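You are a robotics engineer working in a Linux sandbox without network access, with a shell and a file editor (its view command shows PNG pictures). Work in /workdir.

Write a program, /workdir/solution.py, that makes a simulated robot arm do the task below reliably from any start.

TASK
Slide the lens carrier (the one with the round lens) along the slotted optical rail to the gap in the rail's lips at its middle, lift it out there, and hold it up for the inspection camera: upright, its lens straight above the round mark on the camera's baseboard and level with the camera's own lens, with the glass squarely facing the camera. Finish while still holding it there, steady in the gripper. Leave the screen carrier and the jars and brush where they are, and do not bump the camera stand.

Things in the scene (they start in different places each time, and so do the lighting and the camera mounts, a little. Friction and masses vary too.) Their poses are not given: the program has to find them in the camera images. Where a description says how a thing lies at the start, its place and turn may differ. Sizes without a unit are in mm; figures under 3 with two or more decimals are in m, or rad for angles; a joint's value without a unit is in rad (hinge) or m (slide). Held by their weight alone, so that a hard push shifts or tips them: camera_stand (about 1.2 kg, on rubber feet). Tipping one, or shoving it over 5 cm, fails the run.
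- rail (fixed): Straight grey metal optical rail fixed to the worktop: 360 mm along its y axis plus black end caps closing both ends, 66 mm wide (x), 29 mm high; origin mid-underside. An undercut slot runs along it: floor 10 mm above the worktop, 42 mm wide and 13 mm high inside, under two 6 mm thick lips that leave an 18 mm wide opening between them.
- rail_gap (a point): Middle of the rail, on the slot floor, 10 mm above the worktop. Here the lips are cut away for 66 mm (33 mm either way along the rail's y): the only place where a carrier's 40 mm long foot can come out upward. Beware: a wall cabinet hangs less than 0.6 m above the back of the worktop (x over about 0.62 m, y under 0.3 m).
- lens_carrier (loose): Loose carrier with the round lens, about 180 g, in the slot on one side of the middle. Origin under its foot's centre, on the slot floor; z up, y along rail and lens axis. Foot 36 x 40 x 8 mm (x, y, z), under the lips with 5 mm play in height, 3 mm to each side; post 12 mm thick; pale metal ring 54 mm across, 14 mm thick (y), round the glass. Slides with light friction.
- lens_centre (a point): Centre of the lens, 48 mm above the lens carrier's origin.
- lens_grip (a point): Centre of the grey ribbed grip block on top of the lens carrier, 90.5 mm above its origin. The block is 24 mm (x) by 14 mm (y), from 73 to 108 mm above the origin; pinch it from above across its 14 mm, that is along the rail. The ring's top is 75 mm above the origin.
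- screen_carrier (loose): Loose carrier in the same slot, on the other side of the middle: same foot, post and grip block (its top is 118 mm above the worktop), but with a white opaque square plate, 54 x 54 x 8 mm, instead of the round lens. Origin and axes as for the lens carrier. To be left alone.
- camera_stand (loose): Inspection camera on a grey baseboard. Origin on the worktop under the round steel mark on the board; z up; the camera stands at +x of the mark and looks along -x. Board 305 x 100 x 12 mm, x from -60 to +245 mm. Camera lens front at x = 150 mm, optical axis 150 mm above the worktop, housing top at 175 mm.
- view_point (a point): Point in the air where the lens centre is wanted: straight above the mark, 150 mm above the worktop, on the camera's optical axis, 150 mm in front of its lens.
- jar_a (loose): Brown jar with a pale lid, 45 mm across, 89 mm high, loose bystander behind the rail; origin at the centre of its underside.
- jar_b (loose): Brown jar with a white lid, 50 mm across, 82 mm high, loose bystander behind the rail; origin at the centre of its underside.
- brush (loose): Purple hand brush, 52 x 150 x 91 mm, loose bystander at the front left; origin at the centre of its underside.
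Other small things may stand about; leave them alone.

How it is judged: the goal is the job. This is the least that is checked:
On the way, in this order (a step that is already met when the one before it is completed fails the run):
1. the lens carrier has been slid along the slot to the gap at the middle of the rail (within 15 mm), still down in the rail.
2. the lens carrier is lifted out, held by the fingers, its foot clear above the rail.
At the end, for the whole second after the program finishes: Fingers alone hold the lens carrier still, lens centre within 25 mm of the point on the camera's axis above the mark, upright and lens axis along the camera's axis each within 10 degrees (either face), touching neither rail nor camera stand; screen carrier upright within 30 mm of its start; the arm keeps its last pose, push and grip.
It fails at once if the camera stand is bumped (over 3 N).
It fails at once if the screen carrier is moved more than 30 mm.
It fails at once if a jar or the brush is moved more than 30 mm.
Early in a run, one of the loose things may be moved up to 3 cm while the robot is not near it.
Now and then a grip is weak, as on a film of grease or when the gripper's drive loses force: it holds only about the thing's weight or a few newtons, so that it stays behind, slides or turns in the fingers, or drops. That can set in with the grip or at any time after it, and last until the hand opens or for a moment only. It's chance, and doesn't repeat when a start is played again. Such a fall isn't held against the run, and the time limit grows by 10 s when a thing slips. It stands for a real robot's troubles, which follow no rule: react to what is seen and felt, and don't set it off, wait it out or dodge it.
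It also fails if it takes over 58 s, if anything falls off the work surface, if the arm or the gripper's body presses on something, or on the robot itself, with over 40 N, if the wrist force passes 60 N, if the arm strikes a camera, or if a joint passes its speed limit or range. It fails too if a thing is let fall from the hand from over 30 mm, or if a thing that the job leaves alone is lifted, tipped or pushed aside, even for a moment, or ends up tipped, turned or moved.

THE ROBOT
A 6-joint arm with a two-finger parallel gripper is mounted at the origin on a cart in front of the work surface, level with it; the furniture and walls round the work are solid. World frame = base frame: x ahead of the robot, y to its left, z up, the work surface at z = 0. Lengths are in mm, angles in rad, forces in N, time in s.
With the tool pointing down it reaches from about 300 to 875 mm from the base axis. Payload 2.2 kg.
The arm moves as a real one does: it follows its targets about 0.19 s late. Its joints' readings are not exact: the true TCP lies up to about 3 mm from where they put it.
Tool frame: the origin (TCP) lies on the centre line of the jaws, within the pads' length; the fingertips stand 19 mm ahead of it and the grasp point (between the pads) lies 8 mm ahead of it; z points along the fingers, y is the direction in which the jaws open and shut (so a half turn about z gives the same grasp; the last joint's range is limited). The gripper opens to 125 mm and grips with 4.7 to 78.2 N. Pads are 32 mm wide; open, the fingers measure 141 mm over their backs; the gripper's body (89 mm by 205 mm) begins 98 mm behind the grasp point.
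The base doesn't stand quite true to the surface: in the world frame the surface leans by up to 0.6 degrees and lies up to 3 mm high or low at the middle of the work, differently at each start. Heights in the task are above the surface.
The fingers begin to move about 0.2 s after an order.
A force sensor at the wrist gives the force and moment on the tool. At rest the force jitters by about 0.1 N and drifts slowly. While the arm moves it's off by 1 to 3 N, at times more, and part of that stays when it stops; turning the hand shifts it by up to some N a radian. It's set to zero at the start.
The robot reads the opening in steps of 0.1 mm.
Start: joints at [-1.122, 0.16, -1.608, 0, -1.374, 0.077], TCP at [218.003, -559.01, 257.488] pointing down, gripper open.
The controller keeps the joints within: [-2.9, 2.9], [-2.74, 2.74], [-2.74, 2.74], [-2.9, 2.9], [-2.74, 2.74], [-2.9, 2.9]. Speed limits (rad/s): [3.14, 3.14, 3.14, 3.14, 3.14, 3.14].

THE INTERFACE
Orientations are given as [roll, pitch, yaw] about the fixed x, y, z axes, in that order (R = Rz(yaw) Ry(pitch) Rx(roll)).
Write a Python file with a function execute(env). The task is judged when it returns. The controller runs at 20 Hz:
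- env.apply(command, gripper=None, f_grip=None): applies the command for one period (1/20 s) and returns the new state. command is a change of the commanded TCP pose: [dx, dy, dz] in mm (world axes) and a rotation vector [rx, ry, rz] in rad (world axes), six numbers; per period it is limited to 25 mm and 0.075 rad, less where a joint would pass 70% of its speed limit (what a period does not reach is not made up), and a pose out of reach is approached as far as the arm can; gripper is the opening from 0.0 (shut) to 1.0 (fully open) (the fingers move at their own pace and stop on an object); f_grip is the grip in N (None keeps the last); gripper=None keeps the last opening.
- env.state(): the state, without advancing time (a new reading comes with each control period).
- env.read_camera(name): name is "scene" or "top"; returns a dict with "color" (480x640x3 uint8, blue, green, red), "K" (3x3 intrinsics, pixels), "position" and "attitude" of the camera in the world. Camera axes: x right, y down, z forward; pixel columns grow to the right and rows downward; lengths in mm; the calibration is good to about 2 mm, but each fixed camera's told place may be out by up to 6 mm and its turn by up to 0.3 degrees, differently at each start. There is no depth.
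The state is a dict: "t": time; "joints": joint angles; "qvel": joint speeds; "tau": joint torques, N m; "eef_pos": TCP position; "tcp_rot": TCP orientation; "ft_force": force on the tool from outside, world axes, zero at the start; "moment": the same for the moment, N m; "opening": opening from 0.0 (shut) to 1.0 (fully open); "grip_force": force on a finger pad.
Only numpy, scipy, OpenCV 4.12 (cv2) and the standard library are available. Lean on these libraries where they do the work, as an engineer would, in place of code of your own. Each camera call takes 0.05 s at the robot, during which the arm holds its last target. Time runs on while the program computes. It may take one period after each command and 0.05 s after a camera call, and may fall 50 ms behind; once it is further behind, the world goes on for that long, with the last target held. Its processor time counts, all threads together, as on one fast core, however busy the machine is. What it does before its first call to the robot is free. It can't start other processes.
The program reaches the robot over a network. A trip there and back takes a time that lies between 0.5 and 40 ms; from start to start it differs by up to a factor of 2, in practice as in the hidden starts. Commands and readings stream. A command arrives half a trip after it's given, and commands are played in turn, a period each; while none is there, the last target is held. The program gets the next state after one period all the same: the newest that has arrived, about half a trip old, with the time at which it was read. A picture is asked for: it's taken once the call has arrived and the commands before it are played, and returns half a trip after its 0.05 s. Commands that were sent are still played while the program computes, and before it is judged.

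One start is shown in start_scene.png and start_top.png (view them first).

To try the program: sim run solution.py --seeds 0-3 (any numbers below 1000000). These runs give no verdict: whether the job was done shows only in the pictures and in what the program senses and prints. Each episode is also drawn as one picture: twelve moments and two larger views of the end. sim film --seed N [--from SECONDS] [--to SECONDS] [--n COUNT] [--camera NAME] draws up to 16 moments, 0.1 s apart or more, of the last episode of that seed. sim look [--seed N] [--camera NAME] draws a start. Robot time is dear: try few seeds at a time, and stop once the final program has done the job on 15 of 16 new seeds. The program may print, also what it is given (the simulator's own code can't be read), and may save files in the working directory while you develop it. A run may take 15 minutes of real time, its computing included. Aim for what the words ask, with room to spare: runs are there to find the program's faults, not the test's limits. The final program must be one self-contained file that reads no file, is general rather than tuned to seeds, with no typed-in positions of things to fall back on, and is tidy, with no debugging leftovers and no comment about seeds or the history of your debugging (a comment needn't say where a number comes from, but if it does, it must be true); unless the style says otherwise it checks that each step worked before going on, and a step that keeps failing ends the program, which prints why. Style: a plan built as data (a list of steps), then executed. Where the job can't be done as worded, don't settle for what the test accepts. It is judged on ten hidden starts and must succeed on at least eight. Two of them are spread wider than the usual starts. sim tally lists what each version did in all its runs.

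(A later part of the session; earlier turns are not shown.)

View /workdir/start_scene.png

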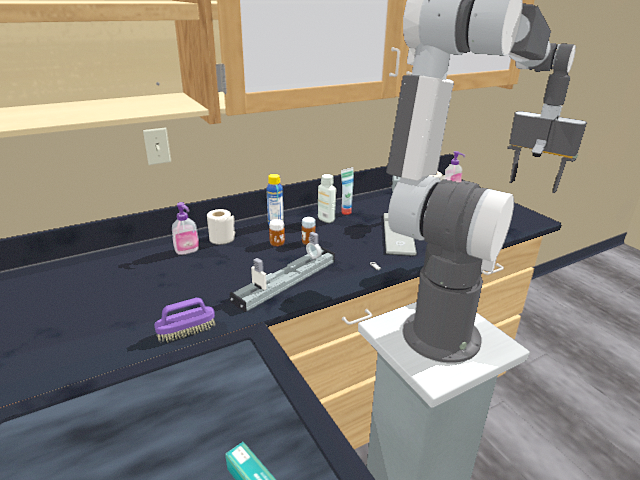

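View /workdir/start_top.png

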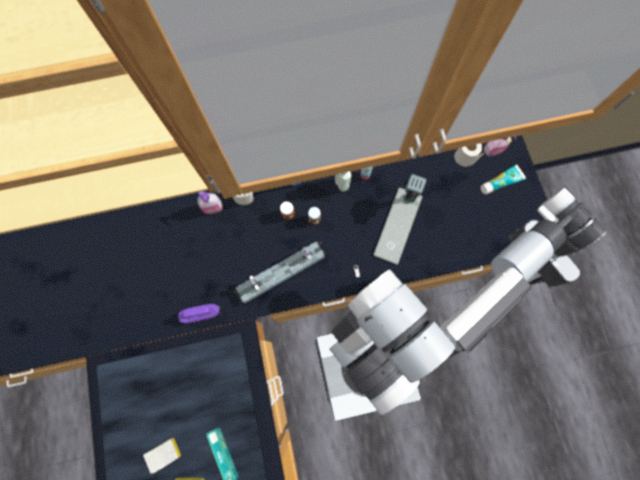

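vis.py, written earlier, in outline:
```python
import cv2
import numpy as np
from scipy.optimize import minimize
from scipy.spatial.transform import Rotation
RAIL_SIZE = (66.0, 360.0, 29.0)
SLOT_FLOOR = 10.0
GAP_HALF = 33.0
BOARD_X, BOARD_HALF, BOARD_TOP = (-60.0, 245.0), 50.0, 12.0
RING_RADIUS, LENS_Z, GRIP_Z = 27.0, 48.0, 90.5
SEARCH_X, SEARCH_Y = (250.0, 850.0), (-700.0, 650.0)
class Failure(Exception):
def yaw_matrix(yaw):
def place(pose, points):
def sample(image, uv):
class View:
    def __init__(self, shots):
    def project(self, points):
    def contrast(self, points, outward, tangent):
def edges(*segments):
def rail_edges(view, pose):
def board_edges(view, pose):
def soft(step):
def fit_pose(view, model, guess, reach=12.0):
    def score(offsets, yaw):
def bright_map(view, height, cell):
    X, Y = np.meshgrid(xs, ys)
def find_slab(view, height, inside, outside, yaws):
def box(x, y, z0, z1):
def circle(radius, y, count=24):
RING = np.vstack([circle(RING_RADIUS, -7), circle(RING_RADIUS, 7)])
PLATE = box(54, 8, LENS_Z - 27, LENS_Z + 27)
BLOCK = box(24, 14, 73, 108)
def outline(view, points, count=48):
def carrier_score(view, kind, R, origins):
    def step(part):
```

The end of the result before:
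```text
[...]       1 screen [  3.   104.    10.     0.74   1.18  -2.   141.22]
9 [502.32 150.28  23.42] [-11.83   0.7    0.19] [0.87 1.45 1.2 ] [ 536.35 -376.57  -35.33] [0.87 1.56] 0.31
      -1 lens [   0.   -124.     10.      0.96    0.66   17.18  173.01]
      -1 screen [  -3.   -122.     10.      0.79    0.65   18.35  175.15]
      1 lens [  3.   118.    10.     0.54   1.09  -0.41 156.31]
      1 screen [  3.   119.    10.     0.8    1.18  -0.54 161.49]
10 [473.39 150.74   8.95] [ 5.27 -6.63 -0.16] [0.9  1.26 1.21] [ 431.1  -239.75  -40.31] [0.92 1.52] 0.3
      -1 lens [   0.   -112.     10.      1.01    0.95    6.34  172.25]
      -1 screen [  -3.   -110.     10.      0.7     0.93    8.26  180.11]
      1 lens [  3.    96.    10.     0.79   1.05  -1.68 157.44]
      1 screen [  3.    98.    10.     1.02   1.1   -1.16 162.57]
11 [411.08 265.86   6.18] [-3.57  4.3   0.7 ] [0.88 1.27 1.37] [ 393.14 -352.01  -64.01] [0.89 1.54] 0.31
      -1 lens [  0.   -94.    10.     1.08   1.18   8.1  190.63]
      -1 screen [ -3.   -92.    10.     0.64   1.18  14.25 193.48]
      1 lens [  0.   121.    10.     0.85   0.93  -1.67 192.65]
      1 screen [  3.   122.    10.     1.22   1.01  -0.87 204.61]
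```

```bash
cd /workdir; cat vis.py > ex.py; cat >> ex.py <<'E'

import pickle
def execute(env):
    log=[];pics=[]
    def look(tag):
        a=[env.read_camera('scene') for _ in range(2)];b=[env.read_camera('top') for _ in range(2)]
        pics.append((tag,env.state(),a,b)); return View(a),View(b)
    sc,top=look('start')
    g,q=find_slab(top,22,(-36,36,-182,182),(-54,54,-200,200),np.radians(np.arange(-90,90,3)))
    r,qr=fit_pose(top,rail_edges,g); r2,q2=fit_pose(sc,rail_edges,r,21)
    g,qb=find_slab(top,12,(-62,130,-52,52),(-85,130,-72,72),np.radians(np.arange(-180,180,4)))
    b,qb2=fit_pose(top,board_edges,g)
    s0=-110
    st=env.state(); cur=dict(p=st['eef_pos'].copy(),R=Rotation.from_euler('xyz',st['tcp_rot']),tag='')
    def ap(c,**k):
        s=env.apply(c,**k); log.append((cur['tag'],cur['p'].copy(),s)); return s
    def move(tag,p,yaw,T,**k):
        cur['tag']=tag
        p0,R0=cur['p'].copy(),cur['R']; dr=(Rotation.from_euler('xyz',[np.pi,0,yaw])*R0.inv()).as_rotvec(); n=int(T*20); u0=0
        for i in range(1,n+1):
            u=i/n; u=u*u*(3-2*u); cur['p']=p0+(p-p0)*u
            ap(np.r_[(p-p0)*(u-u0),dr*(u-u0)],**k); u0=u
        cur['R']=Rotation.from_rotvec(dr)*R0
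    def wait(tag,T,**k):
        cur['tag']=tag
        for i in range(int(T*20)): ap(np.zeros(6),**k)
    z=10+90.5+8
    move('hover',place(r,[0,s0,250]),r[2],3,gripper=0.45); wait('w',.5); look('hover')
    move('down',place(r,[0,s0,z]),r[2],1.5); wait('w',.5); look('down')
    wait('close',1.5,gripper=0,f_grip=8); wait('firm',.7,f_grip=40); look('grip')
    move('up2',place(r,[0,s0,z+2]),r[2],.5); wait('w',.4)
    move('slide',place(r,[0,0,z+2]),r[2],2.5); wait('w',.5); look('gap')
    move('lift',place(r,[0,0,z+45]),r[2],2.5); wait('w',.5); look('lift')
    move('lift2',place(r,[0,0,200]),r[2],1); wait('w',.5); look('lift2')
    move('carry',place(b,[0,0,150+42.5+8]),b[2]+np.pi/2,3); wait('w',1); look('end')
    pickle.dump((log,pics,r,r2,b),open('data/ex.pkl','wb'))
E
sim run ex.py --seeds 0; cat > pl.py <<'E'
import pickle,numpy as np,cv2,sys
from vis import *
np.set_printoptions(precision=2,suppress=True,linewidth=200)
log,pics,r,r2,b=pickle.load(open('data/ex.pkl','rb'))
R=yaw_matrix(r[2])
for tag,p,s in log[::3]:
    print(f"{s['t']:.2f} {tag:6}",(s['eef_pos']-[r[0],r[1],0])@R,(s['eef_pos']-p)@R,s['ft_force']@R,s['moment']@R*1000,round(s['opening']*125,1),round(s['grip_force'],1))
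rows=[]
for tag,s,a,t in pics[1:]:
    ims=[]
    for v in (View(a),View(t)):
        u=v.project(s['eef_pos']); im=cv2.getRectSubPix(v.color,(110,110),tuple(u)); im=cv2.resize(im,None,fx=4,fy=4,interpolation=cv2.INTER_CUBIC).clip(0,255).astype('u1'); cv2.circle(im,(220,220),2,(0,0,255),-1); ims.append(im)
    rows.append(np.hstack(ims))
rows.append(rows[0]*0)
cv2.imwrite('pics/z.png',np.vstack([np.hstack(rows[i:i+2]) for i in range(0,8,2)]))
E
python3 pl.py; ls pics
```

View /workdir/pics/z.png

```text
seed 0: ran (23.97 s, 0.34 s of it while the program computed)
  peaks (forces smoothed over 0.04 s; joint_speed as a share of its limit): {'wrist_N': 2.51, 'joint_speed': 0.23}
seed 0 drawn, picture: /workdir/pics/film_13_0.png
1 run
0.61 hover  [-417.61 -529.25  251.83] [-0.35 -0.34 -0.  ] [-0.12 -0.09  0.1 ] [-0.17 22.83  1.94] 125.0 0.0
0.76 hover  [-417.6  -529.23  252.25] [-5.32 -5.32  0.44] [-1.08 -0.2  -0.15] [-9.94 43.12 -2.07] 125.0 0.0
0.91 hover  [-414.26 -528.13  255.75] [-12.38 -14.66   3.98] [-0.94 -0.67 -0.46] [-34.91  50.7    0.07] 99.5 0.0
1.06 hover  [-404.88 -520.2   256.8 ] [-18.21 -22.     5.1 ] [-0.69  0.59 -0.1 ] [-16.95  64.96  -4.89] 62.1 0.0
1.21 hover  [-390.66 -506.82  257.36] [-23.37 -28.08   5.74] [ 0.47  0.81 -0.64] [-25.08  60.75  -2.01] 56.5 0.0
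1.36 hover  [-372.29 -488.9   257.68] [-27.94 -33.18   6.16] [-0.58  2.43 -1.43] [21.67 80.45 -5.73] 56.2 0.0
1.51 hover  [-350.38 -467.12  257.83] [-31.89 -37.36   6.43] [-0.47  0.53 -0.8 ] [11.96 86.33  3.18] 56.2 0.0
1.66 hover  [-325.48 -442.25  258.02] [-35.13 -40.76   6.74] [-1.59  0.18  0.98] [ 49.35 112.01  -7.6 ] 56.2 0.0
1.81 hover  [-297.91 -415.34  258.16] [-37.39 -43.79   7.01] [-2.95  1.72 -1.39] [ 29.49 104.54  31.6 ] 56.2 0.0
1.96 hover  [-268.41 -386.56  258.24] [-38.76 -46.     7.23] [-2.25 -1.4  -0.37] [ 36.7  129.24  18.14] 56.2 0.0
2.11 hover  [-237.91 -356.03  258.23] [-39.54 -46.88   7.36] [-3.57  1.02  0.38] [ 58.6  138.08  26.94] 56.2 0.0
2.26 hover  [-206.79 -324.88  258.17] [-39.5  -46.93   7.43] [-3.11  1.07  1.33] [ 57.35 163.04  15.72] 56.2 0.0
2.41 hover  [-175.69 -293.7   258.05] [-38.64 -46.11   7.45] [-3.7   0.01 -0.57] [ 54.67 169.42  24.6 ] 56.2 0.0
2.56 hover  [-145.27 -263.1   257.92] [-37.   -44.41   7.44] [-5.69  0.28  0.76] [ 47.77 198.31  44.77] 56.2 0.0
2.71 hover  [-116.48 -233.48  257.76] [-34.9  -41.58   7.4 ] [-5.38  0.91 -1.54] [  2.72 157.96  47.53] 56.2 0.0
2.86 hover  [ -91.13 -204.78  256.52] [-33.53 -36.95   6.26] [-6.87 -1.07  0.05] [ 46.15 255.82  45.96] 56.2 0.0
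3.01 hover  [ -66.37 -179.97  256.52] [-29.41 -32.86   6.36] [-9.26 -2.01  0.22] [ 27.93 226.25  60.38] 56.2 0.0
3.16 hover  [ -44.95 -158.16  256.33] [-24.66 -27.78   6.24] [-7.53 -0.81 -0.98] [ 23.09 206.36  47.64] 56.2 0.0
3.31 hover  [ -27.27 -140.12  256.17] [-19.05 -21.87   6.14] [-6.36 -2.74 -0.52] [ 16.7  237.97  77.96] 56.2 0.0
3.46 hover  [ -13.39 -127.06  256.06] [-12.03 -15.69   6.05] [-6.99 -1.13  0.15] [ 23.38 242.3   57.26] 56.2 0.0
3.61 w      [  -4.74 -119.14  255.67] [-4.74 -9.14  5.67] [-7.27 -1.17 -1.65] [  4.04 235.76  71.81] 56.2 0.0
3.76 w      [  -1.53 -116.19  255.55] [-1.53 -6.19  5.55] [-7.39 -1.78 -0.19] [ -7.23 252.17  67.54] 56.2 0.0
3.91 w      [  -0.83 -115.74  255.66] [-0.83 -5.74  5.66] [-7.46 -1.88 -0.4 ] [-24.58 272.09  55.88] 56.2 0.0
4.06 w      [  -0.56 -115.5   255.68] [-0.56 -5.5   5.68] [-7.69 -1.77  0.1 ] [-28.17 268.85  47.49] 56.2 0.0
4.49 down   [  -0.2  -115.21  255.63] [-0.2  -5.21  9.59] [-7.74 -1.57 -0.42] [-16.47 287.37  55.33] 56.2 0.0
4.64 down   [   1.5  -115.74  254.28] [ 1.5  -5.74 19.  ] [-6.9  -2.15  0.71] [-37.45 253.1   58.96] 56.2 0.0
4.79 down   [   0.56 -115.42  244.21] [ 0.56 -5.42 24.77] [-8.07 -1.97 -0.21] [ -9.56 291.17  69.55] 56.2 0.0
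4.94 down   [   0.08 -115.28  229.25] [ 0.08 -5.28 29.06] [-6.77 -1.94  0.99] [-15.95 285.39  67.42] 56.2 0.0
5.09 down   [  -0.07 -115.14  210.91] [-0.07 -5.14 31.66] [-8.18 -1.52 -1.24] [-35.6  261.89  46.09] 56.2 0.0
5.24 down   [  -0.14 -115.14  190.58] [-0.14 -5.14 32.27] [-7.55 -3.28  0.26] [-32.82 274.95  73.19] 56.2 0.0
5.39 down   [  -0.18 -115.15  169.82] [-0.18 -5.15 30.76] [-7.86 -0.86 -1.09] [-34.17 265.18  58.25] 56.2 0.0
5.54 down   [  -0.22 -115.15  150.31] [-0.22 -5.15 27.09] [-7.63 -1.59  0.61] [-29.06 248.76  73.25] 56.2 0.0
5.69 down   [  -0.3  -115.14  133.7 ] [-0.3  -5.14 21.23] [-7.24 -1.84  0.76] [-45.48 269.68  56.69] 56.2 0.0
5.84 down   [  -0.39 -115.13  121.72] [-0.39 -5.13 13.22] [-7.25 -2.52 -0.96] [-20.84 266.67  70.42] 56.2 0.0
5.99 w      [  -0.38 -115.15  115.96] [-0.38 -5.15  7.46] [-7.08 -1.52 -0.41] [-14.76 279.25  60.96] 56.2 0.0
6.14 w      [   0.11 -115.29  114.98] [ 0.11 -5.29  6.48] [-7.62 -1.59 -0.22] [-28.12 257.99  45.97] 56.2 0.0
6.29 w      [   0.05 -115.18  114.61] [ 0.05 -5.18  6.11] [-7.81 -1.94 -0.21] [ -8.65 265.93  57.7 ] 56.2 0.0
6.72 close  [  -0.22 -115.1   114.19] [-0.22 -5.1   5.69] [-7.65 -1.77 -0.17] [-18.43 263.67  51.4 ] 56.2 0.0
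6.87 close  [  -0.25 -115.1   114.16] [-0.25 -5.1   5.66] [-7.57 -1.63 -0.21] [ -4.07 261.9   70.68] 53.1 0.0
7.02 close  [  -0.25 -115.09  114.16] [-0.25 -5.09  5.66] [-7.58 -1.6  -0.18] [-26.5  260.66  69.48] 17.4 0.0
7.17 close  [  -0.24 -115.11  114.16] [-0.24 -5.11  5.66] [-7.51 -1.89  0.15] [-88.96 251.13  62.11] 13.9 8.0
7.32 close  [  -0.24 -115.13  114.15] [-0.24 -5.13  5.65] [-7.45 -1.9  -0.12] [-40.52 257.35  73.97] 13.9 8.0
7.47 close  [  -0.23 -115.12  114.17] [-0.23 -5.12  5.67] [-7.5  -2.   -0.14] [-61.5  248.01  62.23] 13.9 8.0
7.62 close  [  -0.23 -115.12  114.16] [-0.23 -5.12  5.66] [-7.42 -1.83 -0.08] [-69.75 251.27  70.46] 13.9 8.0
7.77 close  [  -0.23 -115.13  114.17] [-0.23 -5.13  5.67] [-7.34 -1.96 -0.19] [-65.24 245.32  67.16] 13.9 8.0
7.92 close  [  -0.22 -115.12  114.17] [-0.22 -5.12  5.67] [-7.36 -1.66 -0.19] [-60.88 249.67  67.1 ] 13.9 8.0
8.07 close  [  -0.23 -115.12  114.16] [-0.23 -5.12  5.66] [-7.4  -1.89 -0.15] [-48.81 244.61  56.95] 13.9 8.0
8.22 firm   [  -0.23 -115.14  114.16] [-0.23 -5.14  5.66] [-7.45 -1.99 -0.07] [-77.07 256.07  69.01] 13.8 40.0
8.37 firm   [  -0.24 -115.13  114.16] [-0.24 -5.13  5.66] [-7.4  -2.02 -0.28] [-84.51 260.36  79.65] 13.8 40.0
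8.52 firm   [  -0.24 -115.13  114.16] [-0.24 -5.13  5.66] [-7.49 -1.98 -0.34] [-80.37 258.03  70.8 ] 13.8 40.0
8.67 firm   [  -0.23 -115.14  114.17] [-0.23 -5.14  5.67] [-7.48 -2.09 -0.21] [-81.75 255.29  55.68] 13.8 40.0
8.82 firm   [  -0.23 -115.13  114.16] [-0.23 -5.13  5.66] [-7.53 -1.86 -0.35] [-69.84 243.4   53.52] 13.8 40.0
9.25 up2    [  -0.23 -115.14  114.16] [-0.23 -5.14  5.23] [-7.45 -1.94 -0.1 ] [-69.77 254.12  59.44] 13.8 40.0
9.40 up2    [  -0.24 -115.14  114.16] [-0.24 -5.14  4.36] [-7.3  -2.09 -0.2 ] [-81.13 244.78  71.09] 13.8 40.0
9.55 up2    [  -0.26 -115.13  114.17] [-0.26 -5.13  3.73] [-7.15 -2.06 -0.84] [-106.64  195.47   69.99] 13.8 40.0
9.70 w      [  -1.28 -114.75  114.47] [-1.28 -4.75  3.97] [-7.76 -2.03 -2.26] [-42.99 276.31  66.91] 13.8 40.0
9.85 w      [  -1.35 -114.71  114.93] [-1.35 -4.71  4.43] [-7.58 -1.98 -2.03] [-33.1  256.78  65.71] 13.8 40.0
10.00 w      [  -0.8  -114.87  115.54] [-0.8  -4.87  5.04] [-7.55 -1.82 -2.34] [-23.37 257.92  69.36] 13.8 40.0
10.15 slide  [  -0.4  -114.98  115.93] [-0.4  -6.12  5.43] [-7.5  -1.67 -2.35] [-19.32 252.51  74.54] 13.8 40.0
10.30 slide  [  -0.13 -114.29  116.29] [-0.13 -8.66  5.79] [-7.73 -2.25 -2.07] [-35.88 273.12  64.74] 13.8 40.0
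10.45 slide  [   1.26 -111.95  117.37] [  1.26 -11.36   6.87] [-7.19 -1.66 -2.45] [-71.81 199.66  62.67] 13.8 40.0
10.60 slide  [   0.44 -107.04  116.71] [  0.44 -13.     6.21] [-7.35 -2.47 -2.17] [-33.96 275.67  67.51] 13.8 40.0
10.75 slide  [   0.08 -100.8   116.37] [  0.08 -14.56   5.87] [-8.08 -2.59 -1.63] [-48.04 269.46  62.07] 13.8 40.0
10.90 slide  [ -0.08 -93.41 116.32] [ -0.08 -15.91   5.82] [-7.16 -2.6  -2.41] [-34.97 267.82  59.86] 13.8 40.0
11.05 slide  [ -0.18 -84.98 116.25] [ -0.18 -16.89   5.75] [-6.52 -2.13 -2.2 ] [-40.92 268.22  47.  ] 13.8 40.0
11.20 slide  [ -0.18 -75.81 116.24] [ -0.18 -17.51   5.74] [-8.17 -0.93 -2.86] [-36.88 252.09  72.03] 13.8 40.0
11.35 slide  [ -0.19 -66.18 116.22] [ -0.19 -17.76   5.72] [-8.19 -1.89 -2.08] [-18.63 284.49  68.27] 13.8 40.0
11.50 slide  [ -0.2  -56.37 116.21] [ -0.2  -17.65   5.71] [-7.74 -2.09 -3.95] [-18.08 270.56  54.52] 13.8 40.0
11.65 slide  [ -0.2  -46.66 116.21] [ -0.2  -17.15   5.71] [-7.29 -2.15 -1.42] [-24.89 270.24  67.37] 13.8 40.0
11.80 slide  [ -0.21 -37.34 116.2 ] [ -0.21 -16.3    5.7 ] [-7.71 -1.8  -2.08] [-25.65 255.47  72.39] 13.8 40.0
11.95 slide  [ -0.21 -28.71 116.19] [ -0.21 -15.08   5.69] [-6.6  -2.73 -2.73] [-23.81 252.15  64.82] 13.8 40.0
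12.10 slide  [ -0.23 -21.03 116.18] [ -0.23 -13.49   5.68] [-7.6  -1.84 -2.7 ] [-15.12 264.57  55.89] 13.8 40.0
12.25 slide  [ -0.24 -14.61 116.18] [ -0.24 -11.53   5.68] [-7.35 -1.06 -2.24] [  1.26 251.84  55.32] 13.8 40.0
12.40 slide  [ -0.26  -9.72 116.17] [-0.26 -9.21  5.67] [-8.17 -1.27 -2.66] [-10.52 273.04  55.46] 13.8 40.0
12.55 w      [ -0.26  -6.65 116.16] [-0.26 -6.65  5.66] [-7.42 -1.39 -1.96] [-12.24 261.6   70.16] 13.8 40.0
12.70 w      [ -0.27  -5.53 116.15] [-0.27 -5.53  5.65] [-7.5  -1.92 -2.36] [-14.27 242.66  38.44] 13.8 40.0
12.85 w      [ -0.28  -5.34 116.15] [-0.28 -5.34  5.65] [-7.52 -1.79 -2.26] [-22.61 251.77  60.3 ] 13.8 40.0
13.00 w      [ -0.29  -5.27 116.15] [-0.29 -5.27  5.65] [-7.37 -1.96 -2.34] [-38.2  256.04  49.61] 13.8 40.0
13.43 lift   [ -0.29  -5.17 116.16] [-0.29 -5.17  5.21] [-7.4  -1.85 -2.17] [-24.65 255.2   55.69] 13.8 40.0
13.57 lift   [ -0.5   -5.15 116.36] [-0.5  -5.15  4.15] [-7.48 -1.97 -2.48] [-32.78 251.52  56.48] 13.8 40.0
13.72 lift   [ -1.04  -5.13 117.  ] [-1.04 -5.13  2.82] [-7.87 -1.81 -2.42] [-41.79 247.84  51.82] 13.8 40.0
13.88 lift   [ -1.78  -5.06 118.23] [-1.78 -5.06  1.49] [-8.12 -1.46 -2.51] [  2.17 305.08  65.32] 13.8 40.0
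14.03 lift   [ -0.76  -5.14 121.32] [-0.76 -5.14  1.54] [-8.   -1.84 -2.36] [-24.81 253.12  59.48] 13.8 40.0
14.18 lift   [ -0.51  -5.15 124.46] [-0.51 -5.15  1.25] [-7.69 -1.39 -2.2 ] [-27.8  254.71  64.39] 13.8 40.0
14.32 lift   [ -0.38  -5.16 127.85] [-0.38 -5.16  0.97] [-7.51 -1.64 -2.54] [-27.36 252.75  63.21] 13.8 40.0
14.47 lift   [ -0.33  -5.16 131.48] [-0.33 -5.16  0.76] [-7.55 -1.87 -2.23] [-21.3  259.35  64.42] 13.8 40.0
14.62 lift   [ -0.31  -5.16 135.26] [-0.31 -5.16  0.68] [-7.82 -2.15 -2.63] [-30.71 279.23  56.35] 13.8 40.0
14.78 lift   [ -0.29  -5.16 139.1 ] [-0.29 -5.16  0.74] [-7.41 -2.   -1.78] [-17.27 255.74  63.38] 13.8 40.0
14.93 lift   [ -0.29  -5.16 142.9 ] [-0.29 -5.16  0.93] [-7.66 -2.37 -2.85] [-43.97 275.94  66.18] 13.8 40.0
15.07 lift   [ -0.28  -5.16 146.55] [-0.28 -5.16  1.27] [-7.82 -1.56 -1.95] [-18.6  253.11  56.39] 13.8 40.0
15.22 lift   [ -0.29  -5.15 149.92] [-0.29 -5.15  1.74] [-7.48 -1.63 -2.15] [-49.11 253.87  50.22] 13.8 40.0
15.38 lift   [ -0.28  -5.15 152.93] [-0.28 -5.15  2.38] [-7.49 -2.29 -2.32] [-37.41 258.25  62.56] 13.8 40.0
15.53 lift   [ -0.27  -5.16 155.44] [-0.27 -5.16  3.15] [-7.96 -1.87 -2.52] [-28.26 258.67  69.48] 13.8 40.0
15.68 lift   [ -0.28  -5.16 157.35] [-0.28 -5.16  4.05] [-6.93 -2.1  -2.43] [-42.67 240.82  41.03] 13.8 40.0
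15.82 w      [ -0.27  -5.16 158.56] [-0.27 -5.16  5.06] [-7.42 -1.7  -2.49] [-31.62 248.19  57.96] 13.8 40.0
15.97 w      [ -0.3   -5.16 159.  ] [-0.3  -5.16  5.5 ] [-7.58 -1.37 -2.45] [ -1.93 261.46  68.07] 13.8 40.0
16.12 w      [ -0.34  -5.16 159.06] [-0.34 -5.16  5.56] [-7.4  -1.62 -2.58] [-11.71 259.18  86.33] 13.8 40.0
16.27 w      [ -0.31  -5.15 159.11] [-0.31 -5.15  5.61] [-7.57 -1.63 -2.37] [-32.2  259.5   53.97] 13.8 40.0
16.70 lift2  [ -0.28  -5.15 159.21] [-0.28 -5.15  2.88] [-7.47 -1.45 -2.64] [-14.76 235.75  55.  ] 13.8 40.0
16.85 lift2  [ -0.64  -5.12 161.22] [-0.64 -5.12 -2.32] [-7.45 -1.96 -2.41] [-32.26 270.84  67.44] 13.8 40.0
17.00 lift2  [ -0.37  -5.14 167.48] [-0.37 -5.14 -5.79] [-7.7  -2.06 -2.59] [-38.84 255.06  65.31] 13.8 40.0
17.15 lift2  [ -0.18  -5.15 176.52] [-0.18 -5.15 -7.11] [-7.74 -1.11 -1.71] [-21.29 272.24  63.37] 13.8 40.0
17.30 lift2  [ -0.07  -5.16 186.56] [-0.07 -5.16 -6.17] [-8.38 -1.24 -2.38] [-15.   250.02  65.58] 13.8 40.0
17.45 lift2  [ -0.04  -5.16 195.8 ] [-0.04 -5.16 -2.9 ] [-8.07 -1.91 -2.86] [-38.92 274.69  58.15] 13.8 40.0
17.60 w      [ -0.03  -5.17 202.41] [-0.03 -5.17  2.41] [-7.62 -1.44 -3.01] [-29.05 264.63  56.91] 13.8 40.0
17.75 w      [ -0.22  -5.15 204.89] [-0.22 -5.15  4.89] [-7.76 -1.57 -2.34] [-18.71 270.55  62.01] 13.8 40.0
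17.90 w      [ -0.49  -5.13 205.21] [-0.49 -5.13  5.21] [-7.61 -1.37 -2.4 ] [-10.64 263.31  65.34] 13.8 40.0
18.05 w      [ -0.41  -5.15 205.43] [-0.41 -5.15  5.43] [-7.53 -1.66 -2.21] [ -8.98 255.39  57.37] 13.8 40.0
18.48 carry  [ -0.3   -5.14 205.64] [ 0.89 -2.8   5.64] [-7.61 -1.88 -2.53] [-20.83 258.46  64.16] 13.8 40.0
18.63 carry  [ -0.36  -6.15 206.38] [4.25 2.91 6.36] [-7.58 -0.8  -2.97] [ 20.01 258.02  70.71] 13.8 40.0
18.78 carry  [ -2.69 -12.15 206.93] [7.3 7.5 6.9] [-7.23 -1.29 -1.38] [ 22.94 233.49  66.74] 13.8 40.0
18.93 carry  [ -8.49 -22.2  206.15] [ 8.61 11.43  6.09] [-6.9  -1.05 -3.23] [  7.7  255.12  65.31] 13.8 40.0
19.08 carry  [-15.09 -35.28 206.16] [10.61 15.24  6.09] [-8.48 -1.59 -3.46] [  2.01 243.32  65.26] 13.8 40.0
19.23 carry  [-23.17 -51.31 206.25] [12.36 18.54  6.14] [-9.13 -1.03 -1.93] [ -7.22 248.71  71.41] 13.8 40.0
19.38 carry  [-32.55 -69.88 206.34] [13.8  21.23  6.2 ] [-8.18 -2.62 -3.19] [-11.67 266.47  68.15] 13.8 40.0
19.53 carry  [-43.01 -90.53 206.41] [14.89 23.3   6.23] [-8.78 -2.63 -2.39] [-31.93 244.81  56.45] 13.8 40.0
19.68 carry  [ -54.29 -112.79  206.49] [15.66 24.72  6.27] [-8.2  -1.57 -3.72] [-31.43 270.97  60.85] 13.8 40.0
19.83 carry  [ -66.23 -136.15  206.48] [16.01 25.54  6.23] [-9.32 -3.4  -3.66] [-80.45 235.49  77.85] 13.8 40.0
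19.98 carry  [ -79.66 -159.52  205.66] [14.88 26.34  5.37] [-8.63 -4.06 -2.69] [-53.9  347.47  70.58] 13.8 40.0
20.13 carry  [ -92.15 -183.48  205.69] [14.44 26.07  5.37] [-7.67 -5.23 -2.49] [-65.78 281.48  96.61] 13.8 40.0
20.28 carry  [-104.7  -206.87  205.68] [13.44 25.39  5.32] [-8.51 -4.53 -1.36] [-102.3   289.29   75.84] 13.8 40.0
20.43 carry  [-116.63 -229.55  205.64] [12.33 23.98  5.25] [-8.72 -3.26 -1.72] [-111.93  296.31   79.65] 13.8 40.0
20.58 carry  [-127.68 -251.1   205.63] [11.11 21.75  5.21] [-7.7  -5.06 -2.14] [-113.72  291.01   86.2 ] 13.8 40.0
20.73 carry  [-137.84 -270.86  205.58] [ 9.54 18.88  5.13] [-9.78 -4.14 -3.9 ] [-139.94  302.37   95.09] 13.8 40.0
20.88 carry  [-146.84 -288.37  205.53] [ 7.66 15.36  5.06] [-8.18 -5.36 -2.64] [-146.93  303.84   89.33] 13.8 40.0
21.03 carry  [-154.46 -303.13  205.46] [ 5.42 11.19  4.98] [-9.15 -4.72 -2.48] [-142.23  304.84  101.64] 13.8 40.0
21.18 carry  [-160.39 -314.68  205.4 ] [2.91 6.35 4.91] [-8.62 -5.34 -2.  ] [-153.26  334.28   96.46] 13.8 40.0
21.33 carry  [-163.39 -323.11  205.74] [1.1  0.26 5.24] [-7.9  -5.36 -2.13] [-172.95  284.87   85.43] 13.8 40.0
21.48 w      [-164.64 -327.01  205.94] [-0.16 -3.63  5.44] [-8.69 -5.1  -2.43] [-155.18  300.62   80.55] 13.8 40.0
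21.63 w      [-164.69 -327.9   206.09] [-0.2  -4.53  5.59] [-8.26 -5.01 -2.61] [-151.4   279.88   97.97] 13.8 40.0
21.78 w      [-164.64 -328.18  206.16] [-0.15 -4.8   5.66] [-8.05 -4.83 -2.47] [-111.94  291.34   91.83] 13.8 40.0
21.93 w      [-164.67 -328.33  206.16] [-0.19 -4.95  5.66] [-8.21 -4.89 -2.16] [-135.42  287.12   86.28] 13.8 40.0
22.08 w      [-164.73 -328.43  206.15] [-0.24 -5.05  5.65] [-8.3  -4.89 -2.26] [-132.72  284.47   87.7 ] 13.8 40.0
22.23 w      [-164.75 -328.48  206.15] [-0.26 -5.1   5.65] [-8.46 -4.74 -2.28] [-128.26  288.5    82.95] 13.8 40.0
film_13_0.png
look_1.png
look_2.png
look_3.png
z.png
z2.png
```

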